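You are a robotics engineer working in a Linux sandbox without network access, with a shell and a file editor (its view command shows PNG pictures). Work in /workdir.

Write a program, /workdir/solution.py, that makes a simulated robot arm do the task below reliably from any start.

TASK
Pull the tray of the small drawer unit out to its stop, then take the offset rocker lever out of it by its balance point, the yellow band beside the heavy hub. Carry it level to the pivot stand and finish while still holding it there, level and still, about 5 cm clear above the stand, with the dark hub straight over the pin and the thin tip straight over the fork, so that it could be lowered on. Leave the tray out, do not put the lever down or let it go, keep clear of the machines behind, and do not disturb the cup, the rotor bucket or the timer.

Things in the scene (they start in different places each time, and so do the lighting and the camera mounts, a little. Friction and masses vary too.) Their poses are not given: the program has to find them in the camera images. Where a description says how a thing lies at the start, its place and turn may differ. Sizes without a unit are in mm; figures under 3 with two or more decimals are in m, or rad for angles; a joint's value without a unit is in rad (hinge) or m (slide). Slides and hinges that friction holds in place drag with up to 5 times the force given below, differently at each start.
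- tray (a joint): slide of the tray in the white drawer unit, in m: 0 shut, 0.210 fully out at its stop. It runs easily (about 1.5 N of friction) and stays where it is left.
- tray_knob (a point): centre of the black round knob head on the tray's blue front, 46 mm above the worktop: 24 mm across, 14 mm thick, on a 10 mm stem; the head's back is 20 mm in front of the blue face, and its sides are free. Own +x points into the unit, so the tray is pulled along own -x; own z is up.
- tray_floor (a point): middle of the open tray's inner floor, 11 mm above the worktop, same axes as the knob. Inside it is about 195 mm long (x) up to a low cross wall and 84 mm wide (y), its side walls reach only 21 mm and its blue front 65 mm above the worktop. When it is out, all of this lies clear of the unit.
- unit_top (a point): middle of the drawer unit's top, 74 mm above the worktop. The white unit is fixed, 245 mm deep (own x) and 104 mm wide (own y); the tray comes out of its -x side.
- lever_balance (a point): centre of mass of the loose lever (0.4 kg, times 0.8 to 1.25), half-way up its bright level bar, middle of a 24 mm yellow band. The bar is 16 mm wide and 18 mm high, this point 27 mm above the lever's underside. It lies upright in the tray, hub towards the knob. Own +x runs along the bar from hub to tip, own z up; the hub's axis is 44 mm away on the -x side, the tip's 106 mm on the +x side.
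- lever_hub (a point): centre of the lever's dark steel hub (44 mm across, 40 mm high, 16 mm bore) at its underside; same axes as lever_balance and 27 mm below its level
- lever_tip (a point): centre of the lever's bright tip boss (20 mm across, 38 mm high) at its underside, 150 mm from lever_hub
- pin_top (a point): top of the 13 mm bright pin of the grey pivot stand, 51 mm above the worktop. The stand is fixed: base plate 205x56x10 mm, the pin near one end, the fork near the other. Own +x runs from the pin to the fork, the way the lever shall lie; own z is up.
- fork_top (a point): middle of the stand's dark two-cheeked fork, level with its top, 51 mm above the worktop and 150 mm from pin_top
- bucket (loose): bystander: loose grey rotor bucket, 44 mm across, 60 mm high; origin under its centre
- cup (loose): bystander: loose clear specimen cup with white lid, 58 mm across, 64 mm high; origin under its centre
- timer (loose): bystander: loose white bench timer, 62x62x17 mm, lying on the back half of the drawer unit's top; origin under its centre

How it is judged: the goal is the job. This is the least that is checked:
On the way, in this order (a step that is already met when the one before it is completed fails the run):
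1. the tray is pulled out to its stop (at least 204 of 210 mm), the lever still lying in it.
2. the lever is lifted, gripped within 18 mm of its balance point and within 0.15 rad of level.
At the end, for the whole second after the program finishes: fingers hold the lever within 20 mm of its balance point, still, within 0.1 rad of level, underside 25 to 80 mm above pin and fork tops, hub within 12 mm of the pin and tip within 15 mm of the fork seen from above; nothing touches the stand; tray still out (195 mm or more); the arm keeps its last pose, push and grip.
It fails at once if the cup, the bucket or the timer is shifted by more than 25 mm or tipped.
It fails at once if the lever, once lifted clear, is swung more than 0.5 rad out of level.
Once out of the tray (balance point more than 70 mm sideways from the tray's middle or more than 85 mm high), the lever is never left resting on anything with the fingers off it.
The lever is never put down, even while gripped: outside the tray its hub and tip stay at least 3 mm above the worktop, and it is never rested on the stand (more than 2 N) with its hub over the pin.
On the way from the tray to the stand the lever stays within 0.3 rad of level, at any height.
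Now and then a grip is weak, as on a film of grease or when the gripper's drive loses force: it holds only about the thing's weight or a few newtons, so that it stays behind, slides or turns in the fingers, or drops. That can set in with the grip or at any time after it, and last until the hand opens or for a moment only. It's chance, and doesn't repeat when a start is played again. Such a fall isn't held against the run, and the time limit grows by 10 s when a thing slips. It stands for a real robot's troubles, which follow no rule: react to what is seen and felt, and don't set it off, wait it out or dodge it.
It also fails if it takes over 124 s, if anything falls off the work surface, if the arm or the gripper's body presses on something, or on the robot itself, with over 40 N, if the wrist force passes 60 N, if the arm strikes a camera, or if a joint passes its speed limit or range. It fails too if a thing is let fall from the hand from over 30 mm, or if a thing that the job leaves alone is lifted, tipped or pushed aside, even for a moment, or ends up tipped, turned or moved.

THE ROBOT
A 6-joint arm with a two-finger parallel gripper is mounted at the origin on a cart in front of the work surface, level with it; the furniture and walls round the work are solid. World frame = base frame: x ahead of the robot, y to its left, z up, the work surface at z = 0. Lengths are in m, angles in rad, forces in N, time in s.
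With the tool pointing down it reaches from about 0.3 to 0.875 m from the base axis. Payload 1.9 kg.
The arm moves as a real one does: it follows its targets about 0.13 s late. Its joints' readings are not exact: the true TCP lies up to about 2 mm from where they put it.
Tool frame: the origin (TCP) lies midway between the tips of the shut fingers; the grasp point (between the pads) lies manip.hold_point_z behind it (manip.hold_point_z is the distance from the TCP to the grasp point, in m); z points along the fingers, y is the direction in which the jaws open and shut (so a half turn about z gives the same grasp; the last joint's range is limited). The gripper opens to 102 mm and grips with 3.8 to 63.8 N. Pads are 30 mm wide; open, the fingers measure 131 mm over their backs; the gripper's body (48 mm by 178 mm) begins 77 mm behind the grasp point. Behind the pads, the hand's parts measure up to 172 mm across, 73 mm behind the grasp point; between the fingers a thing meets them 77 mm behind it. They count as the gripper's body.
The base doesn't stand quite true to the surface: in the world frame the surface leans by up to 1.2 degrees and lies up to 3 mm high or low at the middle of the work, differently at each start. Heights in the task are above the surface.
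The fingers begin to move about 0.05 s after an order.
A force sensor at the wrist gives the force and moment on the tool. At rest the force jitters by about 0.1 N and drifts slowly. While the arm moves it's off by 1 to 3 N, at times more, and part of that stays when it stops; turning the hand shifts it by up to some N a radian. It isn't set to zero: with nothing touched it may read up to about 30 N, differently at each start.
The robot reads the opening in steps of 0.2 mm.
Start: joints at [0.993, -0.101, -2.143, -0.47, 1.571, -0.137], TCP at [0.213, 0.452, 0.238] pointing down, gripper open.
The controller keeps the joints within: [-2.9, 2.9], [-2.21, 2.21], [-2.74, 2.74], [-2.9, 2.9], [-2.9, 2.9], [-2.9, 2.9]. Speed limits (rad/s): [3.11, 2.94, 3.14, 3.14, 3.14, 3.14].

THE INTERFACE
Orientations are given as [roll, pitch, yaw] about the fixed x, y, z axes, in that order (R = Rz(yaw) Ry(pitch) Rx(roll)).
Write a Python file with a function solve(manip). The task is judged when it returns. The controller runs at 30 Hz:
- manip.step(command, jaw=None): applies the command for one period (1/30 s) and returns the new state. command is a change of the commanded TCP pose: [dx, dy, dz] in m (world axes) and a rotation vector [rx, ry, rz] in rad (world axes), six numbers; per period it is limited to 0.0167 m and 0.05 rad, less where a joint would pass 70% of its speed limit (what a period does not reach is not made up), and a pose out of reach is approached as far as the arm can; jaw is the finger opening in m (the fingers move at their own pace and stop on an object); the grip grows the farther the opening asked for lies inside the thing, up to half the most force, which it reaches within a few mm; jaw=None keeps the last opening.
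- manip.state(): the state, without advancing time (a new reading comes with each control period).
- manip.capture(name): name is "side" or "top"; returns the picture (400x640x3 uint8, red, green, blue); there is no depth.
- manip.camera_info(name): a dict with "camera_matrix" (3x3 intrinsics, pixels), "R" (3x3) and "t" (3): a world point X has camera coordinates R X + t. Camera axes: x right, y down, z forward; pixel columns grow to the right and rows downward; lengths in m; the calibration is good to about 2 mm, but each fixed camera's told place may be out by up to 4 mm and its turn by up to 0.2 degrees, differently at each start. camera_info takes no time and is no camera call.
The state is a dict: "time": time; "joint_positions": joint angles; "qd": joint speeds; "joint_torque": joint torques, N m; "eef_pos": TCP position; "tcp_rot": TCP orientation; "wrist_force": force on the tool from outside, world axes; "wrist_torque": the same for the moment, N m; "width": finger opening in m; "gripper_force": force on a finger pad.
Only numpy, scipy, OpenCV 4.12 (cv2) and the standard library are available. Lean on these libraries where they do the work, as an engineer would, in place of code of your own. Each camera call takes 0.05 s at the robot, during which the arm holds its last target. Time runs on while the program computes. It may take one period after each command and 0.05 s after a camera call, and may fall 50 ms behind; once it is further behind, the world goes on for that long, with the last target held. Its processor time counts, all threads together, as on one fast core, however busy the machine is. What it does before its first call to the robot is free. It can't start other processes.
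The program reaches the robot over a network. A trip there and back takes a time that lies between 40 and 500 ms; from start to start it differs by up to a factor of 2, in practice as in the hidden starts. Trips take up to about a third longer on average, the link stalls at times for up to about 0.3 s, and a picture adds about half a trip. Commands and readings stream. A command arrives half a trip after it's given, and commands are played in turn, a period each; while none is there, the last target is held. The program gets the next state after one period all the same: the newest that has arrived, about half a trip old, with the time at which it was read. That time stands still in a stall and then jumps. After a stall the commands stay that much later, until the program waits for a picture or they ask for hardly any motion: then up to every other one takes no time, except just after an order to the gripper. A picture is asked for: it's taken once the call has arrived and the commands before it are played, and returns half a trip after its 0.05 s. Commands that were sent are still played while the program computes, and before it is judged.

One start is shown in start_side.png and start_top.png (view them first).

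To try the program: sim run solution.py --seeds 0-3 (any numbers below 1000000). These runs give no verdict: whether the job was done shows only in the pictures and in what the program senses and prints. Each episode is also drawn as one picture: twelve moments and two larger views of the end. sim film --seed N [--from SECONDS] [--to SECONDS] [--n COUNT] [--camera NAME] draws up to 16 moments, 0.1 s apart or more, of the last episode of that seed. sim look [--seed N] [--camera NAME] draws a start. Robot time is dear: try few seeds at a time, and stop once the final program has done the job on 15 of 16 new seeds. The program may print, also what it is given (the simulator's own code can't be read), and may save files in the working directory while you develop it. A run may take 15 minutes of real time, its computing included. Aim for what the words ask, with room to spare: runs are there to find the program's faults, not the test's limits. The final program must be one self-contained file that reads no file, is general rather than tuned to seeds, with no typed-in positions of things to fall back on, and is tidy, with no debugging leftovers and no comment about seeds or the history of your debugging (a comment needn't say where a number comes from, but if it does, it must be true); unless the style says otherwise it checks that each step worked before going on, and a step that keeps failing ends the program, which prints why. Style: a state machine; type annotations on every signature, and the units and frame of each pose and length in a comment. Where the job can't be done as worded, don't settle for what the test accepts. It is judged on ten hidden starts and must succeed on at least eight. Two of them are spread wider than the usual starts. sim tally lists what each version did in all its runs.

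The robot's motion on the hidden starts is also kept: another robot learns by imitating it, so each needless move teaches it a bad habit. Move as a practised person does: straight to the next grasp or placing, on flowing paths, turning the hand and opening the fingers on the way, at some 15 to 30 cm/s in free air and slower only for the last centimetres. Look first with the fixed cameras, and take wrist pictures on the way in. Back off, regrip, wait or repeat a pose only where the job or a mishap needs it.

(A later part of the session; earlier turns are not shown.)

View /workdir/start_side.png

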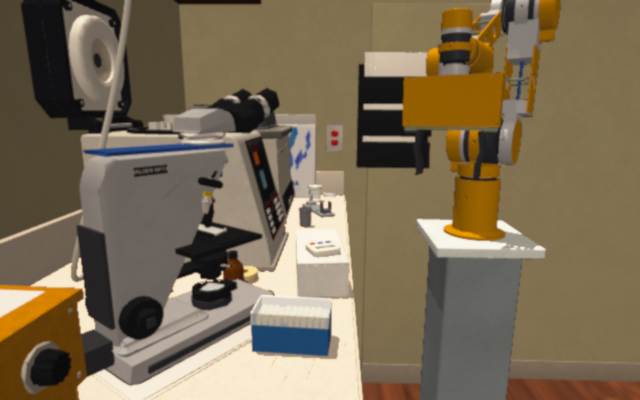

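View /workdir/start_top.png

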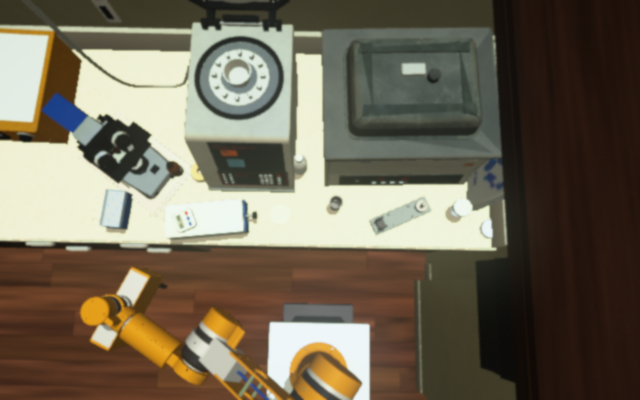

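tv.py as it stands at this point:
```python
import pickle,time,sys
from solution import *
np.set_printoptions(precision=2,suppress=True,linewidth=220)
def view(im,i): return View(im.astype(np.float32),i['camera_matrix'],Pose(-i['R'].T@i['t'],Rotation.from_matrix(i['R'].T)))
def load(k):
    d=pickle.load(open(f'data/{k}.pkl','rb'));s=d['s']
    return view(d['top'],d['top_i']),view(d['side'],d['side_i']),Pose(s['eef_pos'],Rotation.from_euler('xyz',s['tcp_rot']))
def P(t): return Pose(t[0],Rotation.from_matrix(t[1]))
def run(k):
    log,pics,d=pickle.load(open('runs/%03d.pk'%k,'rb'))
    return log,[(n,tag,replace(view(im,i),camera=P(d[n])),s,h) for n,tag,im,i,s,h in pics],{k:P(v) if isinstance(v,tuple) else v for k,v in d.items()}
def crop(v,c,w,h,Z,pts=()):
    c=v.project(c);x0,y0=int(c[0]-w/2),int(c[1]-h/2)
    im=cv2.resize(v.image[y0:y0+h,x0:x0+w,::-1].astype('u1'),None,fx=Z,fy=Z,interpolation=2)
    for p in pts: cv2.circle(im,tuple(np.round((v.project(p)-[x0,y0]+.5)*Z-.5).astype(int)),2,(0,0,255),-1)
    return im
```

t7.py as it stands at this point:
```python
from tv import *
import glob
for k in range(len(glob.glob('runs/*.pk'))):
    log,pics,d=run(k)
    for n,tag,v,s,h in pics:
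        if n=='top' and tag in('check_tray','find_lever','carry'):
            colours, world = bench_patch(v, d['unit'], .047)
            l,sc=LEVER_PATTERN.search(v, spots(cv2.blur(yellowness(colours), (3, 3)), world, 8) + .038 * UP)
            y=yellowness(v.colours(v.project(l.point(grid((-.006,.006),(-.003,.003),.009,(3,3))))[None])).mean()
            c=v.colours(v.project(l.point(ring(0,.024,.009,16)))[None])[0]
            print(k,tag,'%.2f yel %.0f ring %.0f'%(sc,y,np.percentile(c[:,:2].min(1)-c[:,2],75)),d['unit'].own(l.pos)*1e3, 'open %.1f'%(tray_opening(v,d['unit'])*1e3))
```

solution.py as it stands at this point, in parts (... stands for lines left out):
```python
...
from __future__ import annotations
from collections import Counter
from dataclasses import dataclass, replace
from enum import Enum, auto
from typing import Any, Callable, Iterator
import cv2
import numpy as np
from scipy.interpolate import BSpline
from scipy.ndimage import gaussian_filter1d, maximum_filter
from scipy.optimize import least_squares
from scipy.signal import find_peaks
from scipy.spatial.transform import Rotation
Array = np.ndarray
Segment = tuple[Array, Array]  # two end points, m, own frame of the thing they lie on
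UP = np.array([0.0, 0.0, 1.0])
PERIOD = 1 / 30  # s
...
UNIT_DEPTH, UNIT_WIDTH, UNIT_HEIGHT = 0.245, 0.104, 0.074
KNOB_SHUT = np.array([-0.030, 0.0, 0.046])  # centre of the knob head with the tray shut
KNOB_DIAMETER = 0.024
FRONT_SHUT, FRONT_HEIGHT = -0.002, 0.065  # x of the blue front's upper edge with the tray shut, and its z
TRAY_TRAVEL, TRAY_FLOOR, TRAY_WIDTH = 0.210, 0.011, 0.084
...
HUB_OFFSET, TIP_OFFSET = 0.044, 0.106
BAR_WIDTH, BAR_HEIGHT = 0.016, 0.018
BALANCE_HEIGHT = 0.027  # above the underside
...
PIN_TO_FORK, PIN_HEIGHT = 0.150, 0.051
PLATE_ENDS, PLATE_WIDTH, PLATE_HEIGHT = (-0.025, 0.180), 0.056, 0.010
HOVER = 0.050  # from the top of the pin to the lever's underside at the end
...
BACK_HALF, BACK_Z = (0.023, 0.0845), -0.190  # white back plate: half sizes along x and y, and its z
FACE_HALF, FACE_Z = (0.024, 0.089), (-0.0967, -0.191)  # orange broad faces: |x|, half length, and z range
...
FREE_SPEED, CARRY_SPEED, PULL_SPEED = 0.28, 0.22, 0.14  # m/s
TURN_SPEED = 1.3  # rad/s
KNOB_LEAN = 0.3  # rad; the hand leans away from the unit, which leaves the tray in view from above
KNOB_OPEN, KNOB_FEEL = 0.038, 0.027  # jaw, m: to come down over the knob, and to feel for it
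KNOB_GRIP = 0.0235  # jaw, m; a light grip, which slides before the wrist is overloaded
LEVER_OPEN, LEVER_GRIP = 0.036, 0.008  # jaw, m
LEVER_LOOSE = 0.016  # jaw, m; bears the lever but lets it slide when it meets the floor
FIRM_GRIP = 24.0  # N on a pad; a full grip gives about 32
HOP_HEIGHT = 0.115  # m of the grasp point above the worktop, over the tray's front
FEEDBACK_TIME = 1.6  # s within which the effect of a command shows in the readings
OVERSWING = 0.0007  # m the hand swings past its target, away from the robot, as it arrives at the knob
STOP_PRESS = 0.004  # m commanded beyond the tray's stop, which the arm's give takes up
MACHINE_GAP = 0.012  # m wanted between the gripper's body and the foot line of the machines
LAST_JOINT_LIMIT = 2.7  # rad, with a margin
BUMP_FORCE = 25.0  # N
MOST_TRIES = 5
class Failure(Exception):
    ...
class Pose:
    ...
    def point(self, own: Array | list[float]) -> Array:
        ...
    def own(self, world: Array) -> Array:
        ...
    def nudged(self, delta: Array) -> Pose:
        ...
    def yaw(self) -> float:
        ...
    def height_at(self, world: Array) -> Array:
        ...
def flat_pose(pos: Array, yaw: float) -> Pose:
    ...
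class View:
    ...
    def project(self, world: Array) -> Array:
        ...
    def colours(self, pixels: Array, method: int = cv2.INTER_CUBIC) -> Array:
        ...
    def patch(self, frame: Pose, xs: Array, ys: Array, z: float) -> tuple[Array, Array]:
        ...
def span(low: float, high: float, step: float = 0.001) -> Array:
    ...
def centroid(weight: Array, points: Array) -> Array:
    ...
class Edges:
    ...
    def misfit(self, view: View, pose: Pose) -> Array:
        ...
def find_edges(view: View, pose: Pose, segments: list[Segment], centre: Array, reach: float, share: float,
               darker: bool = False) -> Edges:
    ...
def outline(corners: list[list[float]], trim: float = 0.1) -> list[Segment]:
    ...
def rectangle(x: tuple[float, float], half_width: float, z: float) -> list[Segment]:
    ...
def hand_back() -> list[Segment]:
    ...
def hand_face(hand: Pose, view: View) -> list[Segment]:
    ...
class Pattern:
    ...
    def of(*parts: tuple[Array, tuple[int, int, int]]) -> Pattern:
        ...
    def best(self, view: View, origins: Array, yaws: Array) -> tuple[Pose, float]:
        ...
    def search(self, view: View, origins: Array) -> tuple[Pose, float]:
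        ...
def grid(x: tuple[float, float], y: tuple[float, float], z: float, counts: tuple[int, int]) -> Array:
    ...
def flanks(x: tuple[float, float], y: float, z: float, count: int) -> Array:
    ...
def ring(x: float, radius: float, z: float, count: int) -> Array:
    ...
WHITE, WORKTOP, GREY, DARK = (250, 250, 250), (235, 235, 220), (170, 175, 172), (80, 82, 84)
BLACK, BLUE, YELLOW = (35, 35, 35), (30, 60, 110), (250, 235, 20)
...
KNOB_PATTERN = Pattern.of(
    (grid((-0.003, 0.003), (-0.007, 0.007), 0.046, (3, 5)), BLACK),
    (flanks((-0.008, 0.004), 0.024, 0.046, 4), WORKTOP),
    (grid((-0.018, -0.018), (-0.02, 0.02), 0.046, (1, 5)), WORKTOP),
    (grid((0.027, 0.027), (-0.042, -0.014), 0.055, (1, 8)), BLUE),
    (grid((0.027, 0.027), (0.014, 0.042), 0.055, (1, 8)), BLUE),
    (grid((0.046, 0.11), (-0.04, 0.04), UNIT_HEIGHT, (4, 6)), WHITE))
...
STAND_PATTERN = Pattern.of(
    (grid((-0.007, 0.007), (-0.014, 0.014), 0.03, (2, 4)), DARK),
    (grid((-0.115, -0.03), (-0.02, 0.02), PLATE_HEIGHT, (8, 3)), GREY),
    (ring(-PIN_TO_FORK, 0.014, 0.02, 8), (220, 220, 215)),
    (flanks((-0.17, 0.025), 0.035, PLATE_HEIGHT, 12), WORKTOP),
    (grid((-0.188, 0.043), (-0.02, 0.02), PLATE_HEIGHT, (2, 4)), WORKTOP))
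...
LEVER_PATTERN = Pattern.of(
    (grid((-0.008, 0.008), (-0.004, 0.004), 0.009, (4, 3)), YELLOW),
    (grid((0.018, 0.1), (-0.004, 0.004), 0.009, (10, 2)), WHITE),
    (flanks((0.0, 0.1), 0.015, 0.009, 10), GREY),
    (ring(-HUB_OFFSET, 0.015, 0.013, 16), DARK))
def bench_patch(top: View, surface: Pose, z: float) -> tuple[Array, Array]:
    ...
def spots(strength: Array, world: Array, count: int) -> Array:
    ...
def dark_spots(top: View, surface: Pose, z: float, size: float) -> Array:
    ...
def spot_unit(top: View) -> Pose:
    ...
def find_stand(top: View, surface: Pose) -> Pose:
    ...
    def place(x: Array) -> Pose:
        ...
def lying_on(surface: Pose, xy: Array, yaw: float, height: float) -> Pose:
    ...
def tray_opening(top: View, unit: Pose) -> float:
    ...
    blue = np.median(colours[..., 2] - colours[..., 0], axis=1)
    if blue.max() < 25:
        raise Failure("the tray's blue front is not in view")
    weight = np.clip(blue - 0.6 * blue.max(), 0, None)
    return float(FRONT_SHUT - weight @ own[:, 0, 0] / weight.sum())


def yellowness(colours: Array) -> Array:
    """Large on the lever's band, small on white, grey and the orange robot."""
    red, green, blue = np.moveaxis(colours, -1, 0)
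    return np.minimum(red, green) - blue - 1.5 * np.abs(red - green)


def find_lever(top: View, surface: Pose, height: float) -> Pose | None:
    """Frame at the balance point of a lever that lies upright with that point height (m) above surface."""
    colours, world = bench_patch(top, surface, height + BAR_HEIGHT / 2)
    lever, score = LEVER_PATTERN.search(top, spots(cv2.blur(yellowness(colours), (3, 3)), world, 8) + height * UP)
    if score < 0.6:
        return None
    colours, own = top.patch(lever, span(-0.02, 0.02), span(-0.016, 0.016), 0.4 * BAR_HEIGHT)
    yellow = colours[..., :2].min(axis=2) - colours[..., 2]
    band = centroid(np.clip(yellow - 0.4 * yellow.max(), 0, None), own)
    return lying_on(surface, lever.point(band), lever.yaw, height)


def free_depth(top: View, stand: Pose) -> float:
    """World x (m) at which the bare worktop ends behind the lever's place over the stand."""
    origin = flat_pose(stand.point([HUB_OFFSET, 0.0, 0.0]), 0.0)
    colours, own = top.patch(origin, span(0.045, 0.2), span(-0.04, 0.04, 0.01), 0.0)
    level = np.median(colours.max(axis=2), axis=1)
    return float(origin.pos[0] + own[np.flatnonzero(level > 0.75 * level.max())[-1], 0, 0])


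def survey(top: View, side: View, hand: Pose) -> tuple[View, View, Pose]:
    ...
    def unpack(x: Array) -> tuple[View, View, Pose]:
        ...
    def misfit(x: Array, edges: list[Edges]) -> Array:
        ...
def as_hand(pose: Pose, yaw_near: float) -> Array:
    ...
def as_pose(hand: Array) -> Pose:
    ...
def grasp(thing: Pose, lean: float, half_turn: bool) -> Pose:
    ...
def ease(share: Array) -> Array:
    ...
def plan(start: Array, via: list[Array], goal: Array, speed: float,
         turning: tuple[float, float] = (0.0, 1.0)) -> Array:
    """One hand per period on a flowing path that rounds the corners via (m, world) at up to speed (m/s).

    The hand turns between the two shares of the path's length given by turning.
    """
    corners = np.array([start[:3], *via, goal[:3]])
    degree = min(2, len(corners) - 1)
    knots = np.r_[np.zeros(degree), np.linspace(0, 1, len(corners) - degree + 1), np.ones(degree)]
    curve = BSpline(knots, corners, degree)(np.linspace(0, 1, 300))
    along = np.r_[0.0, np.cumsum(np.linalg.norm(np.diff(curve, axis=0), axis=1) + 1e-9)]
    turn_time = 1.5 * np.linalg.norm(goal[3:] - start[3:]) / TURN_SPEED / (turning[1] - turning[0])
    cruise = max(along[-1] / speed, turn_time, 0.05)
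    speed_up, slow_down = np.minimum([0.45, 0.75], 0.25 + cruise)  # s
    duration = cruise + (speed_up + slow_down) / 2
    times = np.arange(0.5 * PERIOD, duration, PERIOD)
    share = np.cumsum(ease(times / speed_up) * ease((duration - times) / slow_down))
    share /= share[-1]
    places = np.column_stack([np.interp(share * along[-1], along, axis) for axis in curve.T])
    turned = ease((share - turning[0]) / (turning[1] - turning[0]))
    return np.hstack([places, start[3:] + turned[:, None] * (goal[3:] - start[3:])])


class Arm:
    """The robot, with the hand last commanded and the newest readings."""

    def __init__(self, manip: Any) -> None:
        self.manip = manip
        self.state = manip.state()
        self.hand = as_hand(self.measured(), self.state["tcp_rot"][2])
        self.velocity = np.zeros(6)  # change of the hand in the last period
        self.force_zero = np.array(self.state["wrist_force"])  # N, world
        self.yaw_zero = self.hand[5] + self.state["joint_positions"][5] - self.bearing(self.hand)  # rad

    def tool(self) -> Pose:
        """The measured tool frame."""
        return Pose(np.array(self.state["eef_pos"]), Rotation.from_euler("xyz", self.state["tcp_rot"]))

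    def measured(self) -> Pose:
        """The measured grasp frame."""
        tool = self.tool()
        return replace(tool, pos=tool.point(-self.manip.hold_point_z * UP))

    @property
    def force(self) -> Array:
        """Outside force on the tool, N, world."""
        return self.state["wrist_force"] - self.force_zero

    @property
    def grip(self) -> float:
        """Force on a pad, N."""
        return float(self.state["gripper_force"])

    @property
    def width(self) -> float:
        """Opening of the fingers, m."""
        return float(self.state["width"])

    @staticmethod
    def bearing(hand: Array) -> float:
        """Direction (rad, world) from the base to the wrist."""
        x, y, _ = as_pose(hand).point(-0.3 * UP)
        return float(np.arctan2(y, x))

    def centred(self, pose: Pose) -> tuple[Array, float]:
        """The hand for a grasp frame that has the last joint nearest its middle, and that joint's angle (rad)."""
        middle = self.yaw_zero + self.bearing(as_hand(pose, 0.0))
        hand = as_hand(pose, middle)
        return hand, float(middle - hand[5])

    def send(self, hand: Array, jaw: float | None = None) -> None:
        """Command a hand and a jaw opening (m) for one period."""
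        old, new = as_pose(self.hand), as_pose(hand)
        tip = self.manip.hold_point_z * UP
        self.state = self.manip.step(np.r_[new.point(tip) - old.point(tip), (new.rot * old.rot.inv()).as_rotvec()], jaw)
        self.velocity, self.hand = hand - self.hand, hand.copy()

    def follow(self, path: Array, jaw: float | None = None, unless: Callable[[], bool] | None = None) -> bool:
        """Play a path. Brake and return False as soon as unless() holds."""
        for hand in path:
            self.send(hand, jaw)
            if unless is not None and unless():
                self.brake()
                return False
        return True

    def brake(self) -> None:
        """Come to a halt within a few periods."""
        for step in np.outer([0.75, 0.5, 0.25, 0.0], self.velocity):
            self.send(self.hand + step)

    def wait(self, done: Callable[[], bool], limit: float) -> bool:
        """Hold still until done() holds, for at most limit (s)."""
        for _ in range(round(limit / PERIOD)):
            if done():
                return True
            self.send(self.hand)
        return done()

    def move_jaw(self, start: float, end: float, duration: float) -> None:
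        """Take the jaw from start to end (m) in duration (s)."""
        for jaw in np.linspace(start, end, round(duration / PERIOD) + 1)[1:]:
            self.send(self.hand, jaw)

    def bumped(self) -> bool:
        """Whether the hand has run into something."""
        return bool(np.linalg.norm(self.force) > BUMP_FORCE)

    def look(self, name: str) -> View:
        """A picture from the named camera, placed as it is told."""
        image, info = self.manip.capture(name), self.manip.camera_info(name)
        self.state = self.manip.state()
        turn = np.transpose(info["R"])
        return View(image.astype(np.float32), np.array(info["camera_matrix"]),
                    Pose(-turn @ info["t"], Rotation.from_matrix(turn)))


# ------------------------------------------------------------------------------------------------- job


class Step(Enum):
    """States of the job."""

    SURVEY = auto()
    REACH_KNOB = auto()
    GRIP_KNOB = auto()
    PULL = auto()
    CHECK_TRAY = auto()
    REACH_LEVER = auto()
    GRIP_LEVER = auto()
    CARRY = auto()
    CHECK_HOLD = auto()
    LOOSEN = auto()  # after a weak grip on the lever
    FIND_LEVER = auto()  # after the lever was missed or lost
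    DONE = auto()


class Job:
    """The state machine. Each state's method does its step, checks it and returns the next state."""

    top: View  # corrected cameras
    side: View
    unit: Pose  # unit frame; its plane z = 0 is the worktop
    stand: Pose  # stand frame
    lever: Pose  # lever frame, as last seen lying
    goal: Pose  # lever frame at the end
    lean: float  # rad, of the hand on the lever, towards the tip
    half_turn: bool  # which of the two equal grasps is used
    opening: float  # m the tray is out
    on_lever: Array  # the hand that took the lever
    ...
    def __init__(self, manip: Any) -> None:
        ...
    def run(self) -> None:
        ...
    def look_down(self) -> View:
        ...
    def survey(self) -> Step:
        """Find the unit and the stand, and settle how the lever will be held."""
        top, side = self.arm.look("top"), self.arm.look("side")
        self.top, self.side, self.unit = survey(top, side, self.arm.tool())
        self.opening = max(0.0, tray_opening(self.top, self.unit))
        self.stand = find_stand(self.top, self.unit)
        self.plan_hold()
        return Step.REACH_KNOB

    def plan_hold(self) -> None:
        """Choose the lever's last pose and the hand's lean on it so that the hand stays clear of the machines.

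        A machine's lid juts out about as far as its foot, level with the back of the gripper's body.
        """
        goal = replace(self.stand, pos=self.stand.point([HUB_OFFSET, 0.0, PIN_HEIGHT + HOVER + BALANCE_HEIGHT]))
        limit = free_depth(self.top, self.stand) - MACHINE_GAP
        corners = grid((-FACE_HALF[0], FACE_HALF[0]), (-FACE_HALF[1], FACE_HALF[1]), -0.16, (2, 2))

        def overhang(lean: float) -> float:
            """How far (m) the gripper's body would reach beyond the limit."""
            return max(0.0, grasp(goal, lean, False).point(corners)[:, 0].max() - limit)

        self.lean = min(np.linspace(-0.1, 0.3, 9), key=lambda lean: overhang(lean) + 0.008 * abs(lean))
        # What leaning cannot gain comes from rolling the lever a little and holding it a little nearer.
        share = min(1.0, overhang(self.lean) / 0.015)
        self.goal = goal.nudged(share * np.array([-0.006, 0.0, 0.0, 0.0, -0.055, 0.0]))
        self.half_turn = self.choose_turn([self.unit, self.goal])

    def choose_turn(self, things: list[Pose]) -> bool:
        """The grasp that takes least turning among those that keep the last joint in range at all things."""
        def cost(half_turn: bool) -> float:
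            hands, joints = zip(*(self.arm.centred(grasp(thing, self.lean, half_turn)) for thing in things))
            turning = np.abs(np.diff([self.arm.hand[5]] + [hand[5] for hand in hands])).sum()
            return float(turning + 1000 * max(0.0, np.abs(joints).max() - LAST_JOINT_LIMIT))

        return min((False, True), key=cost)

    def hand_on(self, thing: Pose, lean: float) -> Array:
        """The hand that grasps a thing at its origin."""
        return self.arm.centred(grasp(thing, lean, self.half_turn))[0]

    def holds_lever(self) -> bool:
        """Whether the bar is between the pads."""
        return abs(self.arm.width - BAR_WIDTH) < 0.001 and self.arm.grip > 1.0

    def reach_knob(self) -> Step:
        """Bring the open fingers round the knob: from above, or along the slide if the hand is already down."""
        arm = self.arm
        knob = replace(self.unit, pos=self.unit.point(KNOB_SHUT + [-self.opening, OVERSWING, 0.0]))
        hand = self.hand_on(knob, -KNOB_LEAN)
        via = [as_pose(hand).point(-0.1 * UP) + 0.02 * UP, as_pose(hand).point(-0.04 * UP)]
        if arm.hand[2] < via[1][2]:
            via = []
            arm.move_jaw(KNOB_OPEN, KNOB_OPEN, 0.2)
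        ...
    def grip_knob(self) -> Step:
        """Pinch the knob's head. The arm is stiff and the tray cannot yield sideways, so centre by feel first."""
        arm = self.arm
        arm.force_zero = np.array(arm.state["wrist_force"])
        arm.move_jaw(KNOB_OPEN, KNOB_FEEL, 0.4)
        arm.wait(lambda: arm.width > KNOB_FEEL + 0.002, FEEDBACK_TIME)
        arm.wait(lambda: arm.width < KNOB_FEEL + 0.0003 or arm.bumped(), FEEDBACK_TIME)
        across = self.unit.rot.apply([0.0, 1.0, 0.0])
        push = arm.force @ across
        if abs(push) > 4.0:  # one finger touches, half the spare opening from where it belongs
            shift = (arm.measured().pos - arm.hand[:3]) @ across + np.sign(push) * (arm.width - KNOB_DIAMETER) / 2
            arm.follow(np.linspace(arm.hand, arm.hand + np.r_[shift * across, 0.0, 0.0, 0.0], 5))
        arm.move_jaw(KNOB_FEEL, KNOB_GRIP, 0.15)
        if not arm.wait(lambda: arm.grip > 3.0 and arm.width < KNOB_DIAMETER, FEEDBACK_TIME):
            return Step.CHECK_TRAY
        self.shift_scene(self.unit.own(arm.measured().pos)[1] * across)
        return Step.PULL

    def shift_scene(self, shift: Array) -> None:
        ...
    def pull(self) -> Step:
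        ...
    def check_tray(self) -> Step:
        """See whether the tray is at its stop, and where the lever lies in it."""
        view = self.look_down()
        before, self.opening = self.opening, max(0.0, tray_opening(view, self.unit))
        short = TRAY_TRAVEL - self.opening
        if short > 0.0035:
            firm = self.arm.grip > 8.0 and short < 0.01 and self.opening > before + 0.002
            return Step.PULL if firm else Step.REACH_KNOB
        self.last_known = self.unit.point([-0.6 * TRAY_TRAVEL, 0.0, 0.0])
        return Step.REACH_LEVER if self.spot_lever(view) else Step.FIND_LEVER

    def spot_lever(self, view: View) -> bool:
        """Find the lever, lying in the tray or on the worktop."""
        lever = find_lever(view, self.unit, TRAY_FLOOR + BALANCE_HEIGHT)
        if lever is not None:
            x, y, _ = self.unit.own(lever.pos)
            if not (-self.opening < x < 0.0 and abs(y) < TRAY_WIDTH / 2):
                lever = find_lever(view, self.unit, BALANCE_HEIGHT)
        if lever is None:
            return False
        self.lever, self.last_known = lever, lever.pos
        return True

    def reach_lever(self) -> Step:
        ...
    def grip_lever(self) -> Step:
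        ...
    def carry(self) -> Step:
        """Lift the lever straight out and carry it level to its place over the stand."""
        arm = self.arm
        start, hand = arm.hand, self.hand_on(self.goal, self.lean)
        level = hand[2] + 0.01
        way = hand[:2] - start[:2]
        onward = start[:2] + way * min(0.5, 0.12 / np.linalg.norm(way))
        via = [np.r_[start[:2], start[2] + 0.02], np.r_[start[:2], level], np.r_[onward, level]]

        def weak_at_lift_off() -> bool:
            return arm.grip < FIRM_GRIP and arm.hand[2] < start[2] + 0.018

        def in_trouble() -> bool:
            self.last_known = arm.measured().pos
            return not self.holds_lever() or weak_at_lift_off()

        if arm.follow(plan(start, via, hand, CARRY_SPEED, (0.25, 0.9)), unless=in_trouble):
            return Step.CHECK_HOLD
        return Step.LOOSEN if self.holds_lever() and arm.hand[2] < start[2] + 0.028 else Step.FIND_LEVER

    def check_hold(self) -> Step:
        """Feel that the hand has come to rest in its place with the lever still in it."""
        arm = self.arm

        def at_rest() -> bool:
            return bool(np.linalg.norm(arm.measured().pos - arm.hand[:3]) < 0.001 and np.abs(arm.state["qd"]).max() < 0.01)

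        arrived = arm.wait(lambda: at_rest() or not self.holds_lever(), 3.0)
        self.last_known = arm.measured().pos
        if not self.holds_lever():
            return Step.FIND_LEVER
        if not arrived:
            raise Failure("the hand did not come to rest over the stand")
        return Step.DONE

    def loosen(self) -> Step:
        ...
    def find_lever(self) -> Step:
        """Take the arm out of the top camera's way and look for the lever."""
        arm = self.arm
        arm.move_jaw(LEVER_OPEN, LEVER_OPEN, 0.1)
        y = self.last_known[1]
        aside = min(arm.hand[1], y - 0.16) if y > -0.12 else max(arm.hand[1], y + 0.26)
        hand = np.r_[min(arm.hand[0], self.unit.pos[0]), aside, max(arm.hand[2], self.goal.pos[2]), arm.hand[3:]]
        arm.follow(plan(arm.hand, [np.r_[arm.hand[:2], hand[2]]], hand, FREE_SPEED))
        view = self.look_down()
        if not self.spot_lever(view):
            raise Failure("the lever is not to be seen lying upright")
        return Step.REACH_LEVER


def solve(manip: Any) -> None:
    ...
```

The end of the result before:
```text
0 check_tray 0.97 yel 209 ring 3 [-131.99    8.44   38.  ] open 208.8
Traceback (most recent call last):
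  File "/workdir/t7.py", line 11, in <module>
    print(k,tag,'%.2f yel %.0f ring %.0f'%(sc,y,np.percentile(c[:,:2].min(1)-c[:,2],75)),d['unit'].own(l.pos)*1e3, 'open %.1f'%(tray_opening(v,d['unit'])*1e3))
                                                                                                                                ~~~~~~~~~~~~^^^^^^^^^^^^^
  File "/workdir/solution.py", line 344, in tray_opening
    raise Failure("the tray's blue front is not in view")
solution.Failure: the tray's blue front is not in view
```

```bash
cd /workdir; sed -i "s/, 'open %.1f'%(tray_opening(v,d\['unit'\])\*1e3))/)/" t7.py; python3 t7.py
```

```text
0 check_tray 0.97 yel 209 ring 3 [-131.99    8.44   38.  ]
0 carry 0.97 yel 201 ring 4 [-132.08    9.94   37.99]
1 check_tray 0.95 yel 113 ring 12 [-136.42    1.91   38.  ]
2 check_tray 0.95 yel 190 ring -2 [-137.85    7.96   37.99]
3 check_tray 0.95 yel 191 ring -2 [-137.85    7.96   37.99]
4 check_tray 0.95 yel 172 ring 1 [-132.63   -1.28   38.  ]
5 check_tray 0.92 yel 181 ring 11 [-137.21    4.37   37.99]
5 carry 0.87 yel 201 ring 11 [-136.72    4.35   38.  ]
6 check_tray 0.95 yel 192 ring 17 [-137.64   -4.01   38.01]
7 check_tray 0.96 yel 203 ring 1 [-133.41    0.43   38.01]
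7 find_lever 0.90 yel 195 ring 2 [-326.37   -4.42   37.99]
7 find_lever 0.90 yel 197 ring 2 [-325.45   -1.89   38.  ]
7 find_lever 0.90 yel 191 ring 2 [-325.01    0.13   38.02]
7 find_lever 0.90 yel 189 ring 1 [-323.6     2.68   38.01]
7 find_lever 0.90 yel 193 ring 1 [-322.2     5.72   38.02]
8 check_tray 0.93 yel 166 ring -7 [-135.12    3.44   37.98]
8 find_lever 0.93 yel 171 ring -7 [-134.61    2.45   37.99]
9 check_tray 0.94 yel 190 ring 19 [-134.36   -3.06   38.01]
10 check_tray 0.90 yel 200 ring 11 [-135.49    0.29   38.  ]
11 check_tray 0.97 yel 173 ring 9 [-135.7    3.6   38. ]
12 check_tray 0.84 yel 100 ring 3 [-5.13 -1.06 38.  ]
12 check_tray 0.95 yel 171 ring 1 [-132.64   -1.15   38.  ]
12 find_lever 0.91 yel 170 ring 15 [-375.96   15.87   38.  ]
13 check_tray 0.95 yel 193 ring 17 [-137.64   -3.47   38.01]
13 find_lever 0.73 yel 88 ring 157 [-678.67  -42.9    37.97]
13 find_lever 0.68 yel 74 ring 148 [-432.26    9.79   38.06]
13 find_lever 0.76 yel 83 ring 157 [-674.62  -74.28   38.02]
13 find_lever 0.75 yel 84 ring 156 [-472.86  -63.6    38.01]
14 check_tray 0.90 yel 138 ring 1 [-136.61   -1.51   38.02]
15 check_tray 0.95 yel 199 ring -4 [-133.25    3.7    38.01]
16 check_tray 0.96 yel 148 ring 3 [-132.86    5.34   37.99]
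```

```bash
cd /workdir; python3 - <<'E'
s=open('solution.py').read()
a=s.index("def yellowness");b=s.index("def free_depth")
s=s[:a]+'''def yellowness(colours: Array) -> Array:
    """How far both red and green exceed blue."""
    return colours[..., :2].min(axis=-1) - colours[..., 2]


def locate_lever(top: View, surface: Pose, height: float) -> Pose | None:
    """Lever frame of a lever that lies with its balance point height (m) above surface, if one is in view."""
    colours, world = bench_patch(top, surface, height + BAR_HEIGHT / 2)
    small = cv2.morphologyEx(cv2.blur(yellowness(colours), (3, 3)), cv2.MORPH_TOPHAT, np.ones((13, 13)))
    lever, score = LEVER_PATTERN.search(top, spots(small, world, 16) + height * UP)
    colours, own = top.patch(lever, span(-0.022, 0.022), span(-0.018, 0.018), 0.4 * BAR_HEIGHT)
    yellow = yellowness(colours)
    rim = np.r_[yellow[0], yellow[-1], yellow[:, 0], yellow[:, -1]]
    if score < 0.7 or np.percentile(rim, 90) > 0.4 * yellow.max():  # yellow beyond the band's size is the robot
        return None
    band = centroid(np.clip(yellow - 0.4 * yellow.max(), 0, None), own)
    return lying_on(surface, lever.point(band), lever.yaw, height)


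'''+s[b:]
s=s.replace("lever = find_lever(view","lever = locate_lever(view")
a=s.index("    def plan_hold");b=s.index("    def choose_turn")
s=s[:a]+'''    def overhang(self, lever: Pose, lean: float) -> float:
        """How far (m) the gripper's body comes within MACHINE_GAP of the machines when it holds the lever so.

        A machine's lid juts out about as far as its foot, level with the back of the gripper's body.
        """
        corners = grid((-FACE_HALF[0], FACE_HALF[0]), (-FACE_HALF[1], FACE_HALF[1]), -0.16, (2, 2))
        return max(0.0, grasp(lever, lean, False).point(corners)[:, 0].max() + MACHINE_GAP - self.machine_x)

    def plan_hold(self) -> None:
        """Choose the lever's last pose and the hand's lean on it so that the hand stays clear of the machines."""
        goal = replace(self.stand, pos=self.stand.point([HUB_OFFSET, 0.0, PIN_HEIGHT + HOVER + BALANCE_HEIGHT]))
        self.lean = min(np.linspace(-0.1, 0.3, 9), key=lambda lean: self.overhang(goal, lean) + 0.008 * abs(lean))
        # What leaning cannot gain comes from holding the lever a little nearer (m) and rolling it a little (rad).
        share = min(1.0, self.overhang(goal, self.lean) / 0.015)
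        self.goal = goal.nudged(share * np.array([-0.006, 0.0, 0.0, 0.0, -0.055, 0.0]))
        self.half_turn = self.choose_turn([self.unit, self.goal])

'''+s[b:]
s=s.replace("        self.plan_hold()\n","        self.machine_x = free_depth(self.top, self.stand)\n        self.plan_hold()\n")
s=s.replace("    opening: float  # m the tray is out\n","    machine_x: float  # m, world; the foot line of the machine behind the stand\n    opening: float  # m the tray is out\n")
s=s.replace('''    def holds_lever(self) -> bool:
        """Whether the bar is between the pads."""
        return abs(self.arm.width - BAR_WIDTH) < 0.001 and self.arm.grip > 1.0
''','''    def holds_lever(self) -> bool:
        """Whether the pads press on the sides of the bar."""
        return abs(self.arm.width - BAR_WIDTH) < 0.001 and self.arm.grip > 1.0

    def lost_lever(self) -> bool:
        """Whether the fingers have closed on nothing."""
        return self.arm.width < BAR_WIDTH - 0.002
''')
s=s.replace('''        push = arm.force @ across
        if abs(push) > 4.0:  # one finger touches, half the spare opening from where it belongs
            shift = (arm.measured().pos - arm.hand[:3]) @ across + np.sign(push) * (arm.width - KNOB_DIAMETER) / 2
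''','''        if arm.grip > 2.0:  # one finger touches, so the hand is off centre by half the spare opening
            off_centre = np.sign(arm.force @ across) * (arm.width - KNOB_DIAMETER) / 2
            shift = (arm.measured().pos - arm.hand[:3]) @ across + off_centre
''')
s=s.replace('''        if short > 0.0035:
''','''        resists = self.arm.force @ self.unit.rot.apply([1.0, 0.0, 0.0]) > 12.0  # N, more than the slide's friction
        if short > (0.0055 if resists else 0.0035):
''')
s=s.replace("start[2] + 0.018","start[2] + 0.012")
s=s.replace("return not self.holds_lever() or weak_at_lift_off()","return self.lost_lever() or weak_at_lift_off()")
s=s.replace("return Step.LOOSEN if self.holds_lever() and arm.hand[2] < start[2] + 0.028 else Step.FIND_LEVER","return Step.FIND_LEVER if self.lost_lever() else Step.LOOSEN")
s=s.replace("at_rest() or not self.holds_lever(), 3.0)","at_rest() or self.lost_lever(), 3.0)").replace('''        if not self.holds_lever():
            return Step.FIND_LEVER
        if not arrived:
            raise Failure("the hand did not come to rest over the stand")
''','''        if self.lost_lever():
            return Step.FIND_LEVER
        if not (arrived and self.holds_lever()):
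            raise Failure("the lever did not come to rest in the fingers over the stand")
''')
s=s.replace('''            raise Failure("the lever is not to be seen lying upright")
''','''            raise Failure("the lever is nowhere to be seen")
        if self.overhang(self.lever, self.lean) > MACHINE_GAP - 0.003:
            raise Failure("the lever lies too near the machines to be picked up")
''')
open('solution.py','w').write(s)
E
cat > t7.py <<'E'
from tv import *
import glob
for k in range(len(glob.glob('runs/*.pk'))):
    log,pics,d=run(k);o=[]
    for n,tag,v,s,h in pics:
        if n=='top' and tag in('check_tray','find_lever','carry'):
            l=locate_lever(v,d['unit'],.038); o.append(None if l is None else d['unit'].own(l.pos)[:2]*1e3)
    print(k,*o)
top,side,hand=load(0);print(Edges(np.zeros((0,3)),np.zeros((0,2)),np.zeros((0,2))).misfit(top,hand))
E
python3 t7.py; mkdir -p looks; for s in $(seq 200 247); do f=$(sim look --seed $s --camera top | cut -d' ' -f2); mv $f looks/$s.png; done
cat > t8.py <<'E'
from tv import *
import glob
top,_,_=load(0);S=cv2.SIFT_create();g=lambda im:cv2.cvtColor(im.astype('u1'),cv2.COLOR_RGB2GRAY)
M=np.zeros((400,640),'u1');M[20:300]=1
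k0,d0=S.detectAndCompute(g(top.image),M);fl=flat_pose(np.zeros(3),0);ims=[]
for f in sorted(glob.glob('looks/*.png')):
    im=cv2.imread(f)[...,::-1].copy();k,d=S.detectAndCompute(g(im),M)
    m=[a for a,b in cv2.BFMatcher().knnMatch(d,d0,2) if a.distance<.7*b.distance]
    H,_=cv2.estimateAffinePartial2D(np.float32([k[a.queryIdx].pt for a in m]),np.float32([k0[a.trainIdx].pt for a in m]))
    v=replace(top,image=cv2.warpAffine(im,H,(640,400),flags=cv2.INTER_CUBIC).astype('f'))
    _,s1=KNOB_PATTERN.search(v,dark_spots(v,fl,.046,.024));_,s2=STAND_PATTERN.search(v,dark_spots(v,fl,.03,.04))
    u=spot_unit(v);st=find_stand(v,fl);fd=free_depth(v,st)
    print(f,'%.2f %.2f'%(s1,s2),u.pos[:2]*1e3,'%.2f'%u.yaw,'op %.1f'%(tray_opening(v,u)*1e3),st.point([.044,0,0])[:2]*1e3,'%.2f free %.3f clear %.0f'%(st.yaw,fd,(fd-st.point([.044,0,0])[0]-.089*abs(np.sin(st.yaw))-.024*abs(np.cos(st.yaw)))*1e3))
    c=crop(v,np.array([.5,0,0]),330,80,1,[]);c=np.ascontiguousarray(c);o=v.project(np.array([.5,0,0]))-[165,40]
    cv2.polylines(c,[(v.project(st.point([[-.025,-.028,.01],[.18,-.028,.01],[.18,.028,.01],[-.025,.028,.01]]))-o.astype(int)).round().astype('i')],True,(0,0,255))
    for p in (u.point(KNOB_SHUT),st.point([0,0,.05]),np.array([fd,st.point([.044,0,0])[1],0])): cv2.circle(c,tuple((v.project(p)-o.astype(int)).round().astype(int)),1,(0,255,0),-1)
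    ims.append(c)
cv2.imwrite('t.png',cv2.resize(np.vstack([np.hstack(ims[i:i+4]) for i in range(0,48,4)]),None,fx=1.4,fy=1.4))
E
python3 t8.py
```

View /workdir/t.png

```text
0 [-131.55    6.23] [-131.8     7.89]
1 [-134.84    0.55]
2 [-137.1     5.69]
3 [-137.1     5.69]
4 [-132.55   -1.1 ]
5 [-136.7     0.36] [-136.18    1.85]
6 [-137.45   -2.85]
7 [-133.23   -0.24] [-324.92   -2.41] [-324.7     0.34] [-323.63    2.75] [-322.53    5.18] [-321.17    7.84]
8 [-134.61    0.75] [-134.61    0.22]
9 [-134.3    -1.77]
10 [-134.94   -1.57]
11 [-135.56    4.17]
12 [-4.03 -1.83] [-132.56   -1.06] [-376.2    17.56]
13 [-137.45   -2.87] None None None None
14 [-135.46    2.58]
15 [-133.07    1.16]
16 [-132.22    3.51]
[]
looks/200.png 0.99 0.98 [470.93 315.47] 1.53 op 2.9 [ 510.93 -372.86] 1.23 free 0.609 clear 6
looks/201.png 0.99 0.97 [481.19 302.  ] 1.56 op 2.8 [ 463.39 -379.2 ] 1.24 free 0.616 clear 61
looks/202.png 1.00 0.99 [482.04 282.49] 1.60 op 2.8 [ 483.3  -277.99] 1.45 free 0.612 clear 38
looks/203.png 0.94 0.95 [476.39 276.91] 1.50 op 1.3 [ 523.14 -362.48] 1.34 free 0.611 clear -4
looks/204.png 0.98 0.97 [468.77 329.49] 1.55 op 2.3 [ 459.85 -282.15] 1.51 free 0.607 clear 57
looks/205.png 0.99 0.93 [473.27 269.99] 1.55 op 2.7 [ 533.83 -261.96] 1.67 free 0.684 clear 59
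looks/206.png 0.99 0.93 [476.46 280.99] 1.54 op 2.7 [ 526.62 -255.12] 1.94 free 0.611 clear -8
looks/207.png 0.99 0.85 [466.46 297.49] 1.54 op 3.2 [511.11  15.85] -1.44 free 0.711 clear 109
looks/208.png 0.98 0.98 [471.82 308.66] 1.72 op 0.1 [ 467.9  -236.59] 1.54 free 0.611 clear 53
looks/209.png 1.00 0.99 [460.58 310.4 ] 1.49 op 3.6 [ 522.87 -257.86] 1.99 free 0.607 clear -7
looks/210.png 0.99 0.98 [477.81 311.  ] 1.58 op 1.5 [ 437.52 -354.17] 1.56 free 0.612 clear 85
looks/211.png 0.99 0.90 [472.77 282.95] 1.62 op 4.0 [494.78  18.15] -1.24 free 0.695 clear 108
looks/212.png 0.99 0.96 [473.35 278.98] 1.61 op 3.4 [ 446.33 -349.4 ] 1.58 free 0.604 clear 69
looks/213.png 1.00 0.97 [466.54 268.96] 1.52 op 2.0 [ 482.53 -184.79] 1.23 free 0.606 clear 31
looks/214.png 0.99 0.99 [471.81 344.5 ] 1.58 op 1.8 [ 445.54 -308.24] 1.64 free 0.612 clear 76
looks/215.png 0.98 0.95 [475.92 202.94] 1.51 op 2.7 [ 473.45 -347.84] 1.52 free 0.610 clear 47
looks/216.png 0.99 0.98 [477.31 320.  ] 1.58 op 2.2 [ 438.28 -132.13] 1.53 free 0.601 clear 73
looks/217.png 0.99 0.98 [473.81 303.5 ] 1.58 op 1.7 [ 485.33 -300.91] 1.44 free 0.612 clear 36
looks/218.png 0.97 0.94 [472.08 298.44] 1.63 op 2.8 [ 480.84 -249.68] 1.59 free 0.603 clear 33
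looks/219.png 0.99 0.97 [482.69 273.95] 1.63 op 2.2 [ 439.51 -286.75] 1.55 free 0.615 clear 85
looks/220.png 0.98 0.97 [491.38 258.46] 1.62 op 1.4 [ 507.33 -166.99] 2.12 free 0.608 clear 13
looks/221.png 0.99 0.99 [477.62 270.5 ] 1.58 op 2.3 [ 450.09 -227.67] 1.52 free 0.612 clear 72
looks/222.png 0.98 0.97 [476.15 318.49] 1.60 op 1.9 [ 483.13 -344.62] 1.53 free 0.612 clear 39
looks/223.png 0.99 0.95 [475.34 286.47] 1.53 op 2.6 [ 468.98 -298.31] 1.47 free 0.607 clear 47
looks/224.png 0.98 0.95 [465.08 320.99] 1.55 op 3.1 [ 468.52 -223.01] 1.41 free 0.607 clear 46
looks/225.png 0.99 0.98 [470.15 292.48] 1.53 op 2.7 [ 501.27 -198.53] 1.98 free 0.605 clear 13
looks/226.png 0.99 0.95 [491.15 241.98] 1.53 op 1.6 [ 507.99 -345.38] 1.87 free 0.610 clear 10
looks/227.png 0.99 0.98 [469.08 292.99] 1.55 op 1.4 [ 486.78 -256.89] 1.60 free 0.611 clear 34
looks/228.png 0.98 0.97 [467.08 292.9 ] 1.49 op 1.6 [ 472.38 -321.72] 1.88 free 0.601 clear 37
looks/229.png 0.99 0.92 [475.15 338.48] 1.53 op 3.4 [ 514.51 -234.69] 2.00 free 0.608 clear 2
looks/230.png 1.00 0.98 [473.3  295.92] 1.64 op 2.6 [ 493.69 -253.07] 1.59 free 0.611 clear 28
looks/231.png 0.99 0.93 [473.69 336.5 ] 1.56 op 4.7 [ 485.96 -244.54] 1.39 free 0.611 clear 33
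looks/232.png 0.99 0.99 [469.77 314.99] 1.55 op 2.2 [ 509.72 -311.52] 1.58 free 0.608 clear 9
looks/233.png 0.99 0.98 [465.96 304.49] 1.54 op 2.2 [ 509.2  -254.43] 1.42 free 0.608 clear 7
looks/234.png 0.97 0.94 [475.16 291.49] 1.55 op 3.0 [ 481.62 -223.85] 1.70 free 0.608 clear 35
looks/235.png 0.97 0.95 [471.  265.5] 1.57 op 1.3 [ 519.13 -291.  ] 1.87 free 0.611 clear -0
looks/236.png 0.99 0.98 [482.  278.5] 1.57 op 2.3 [ 469.2  -334.52] 1.69 free 0.614 clear 54
looks/237.png 0.99 0.98 [475.12 257.5 ] 1.58 op 4.1 [ 499.21 -322.34] 1.90 free 0.610 clear 19
looks/238.png 0.99 0.99 [470.85 267.98] 1.61 op -0.1 [ 470.8  -188.54] 1.68 free 0.606 clear 44
looks/239.png 0.99 0.99 [465.04 232.46] 1.52 op 2.3 [ 490.83 -309.67] 1.79 free 0.607 clear 24
looks/240.png 1.00 0.98 [474.65 203.84] 1.47 op 1.1 [ 494.46 -337.9 ] 1.74 free 0.608 clear 22
looks/241.png 0.97 0.94 [468.38 280.  ] 1.56 op 2.0 [ 483.44 -270.99] 1.50 free 0.610 clear 36
looks/242.png 0.99 0.97 [482.42 327.9 ] 1.65 op 0.6 [ 488.62 -298.48] 1.44 free 0.607 clear 27
looks/243.png 0.99 0.90 [476.66 334.97] 1.61 op 2.1 [ 500.31 -180.98] 2.07 free 0.608 clear 18
looks/244.png 0.99 0.97 [463.31 287.95] 1.51 op 2.2 [ 514.08 -204.32] 1.59 free 0.605 clear 2
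looks/245.png 0.98 0.98 [466.01 294.44] 1.51 op 2.3 [ 527.08 -189.6 ] 1.81 free 0.605 clear -14
looks/246.png 0.99 0.96 [471.12 276.5 ] 1.58 op 0.6 [ 494.99 -362.67] 1.70 free 0.611 clear 25
looks/247.png 0.99 0.94 [460.81 308.45] 1.51 op 4.7 [ 462.17 -241.33] 1.68 free 0.610 clear 57
```

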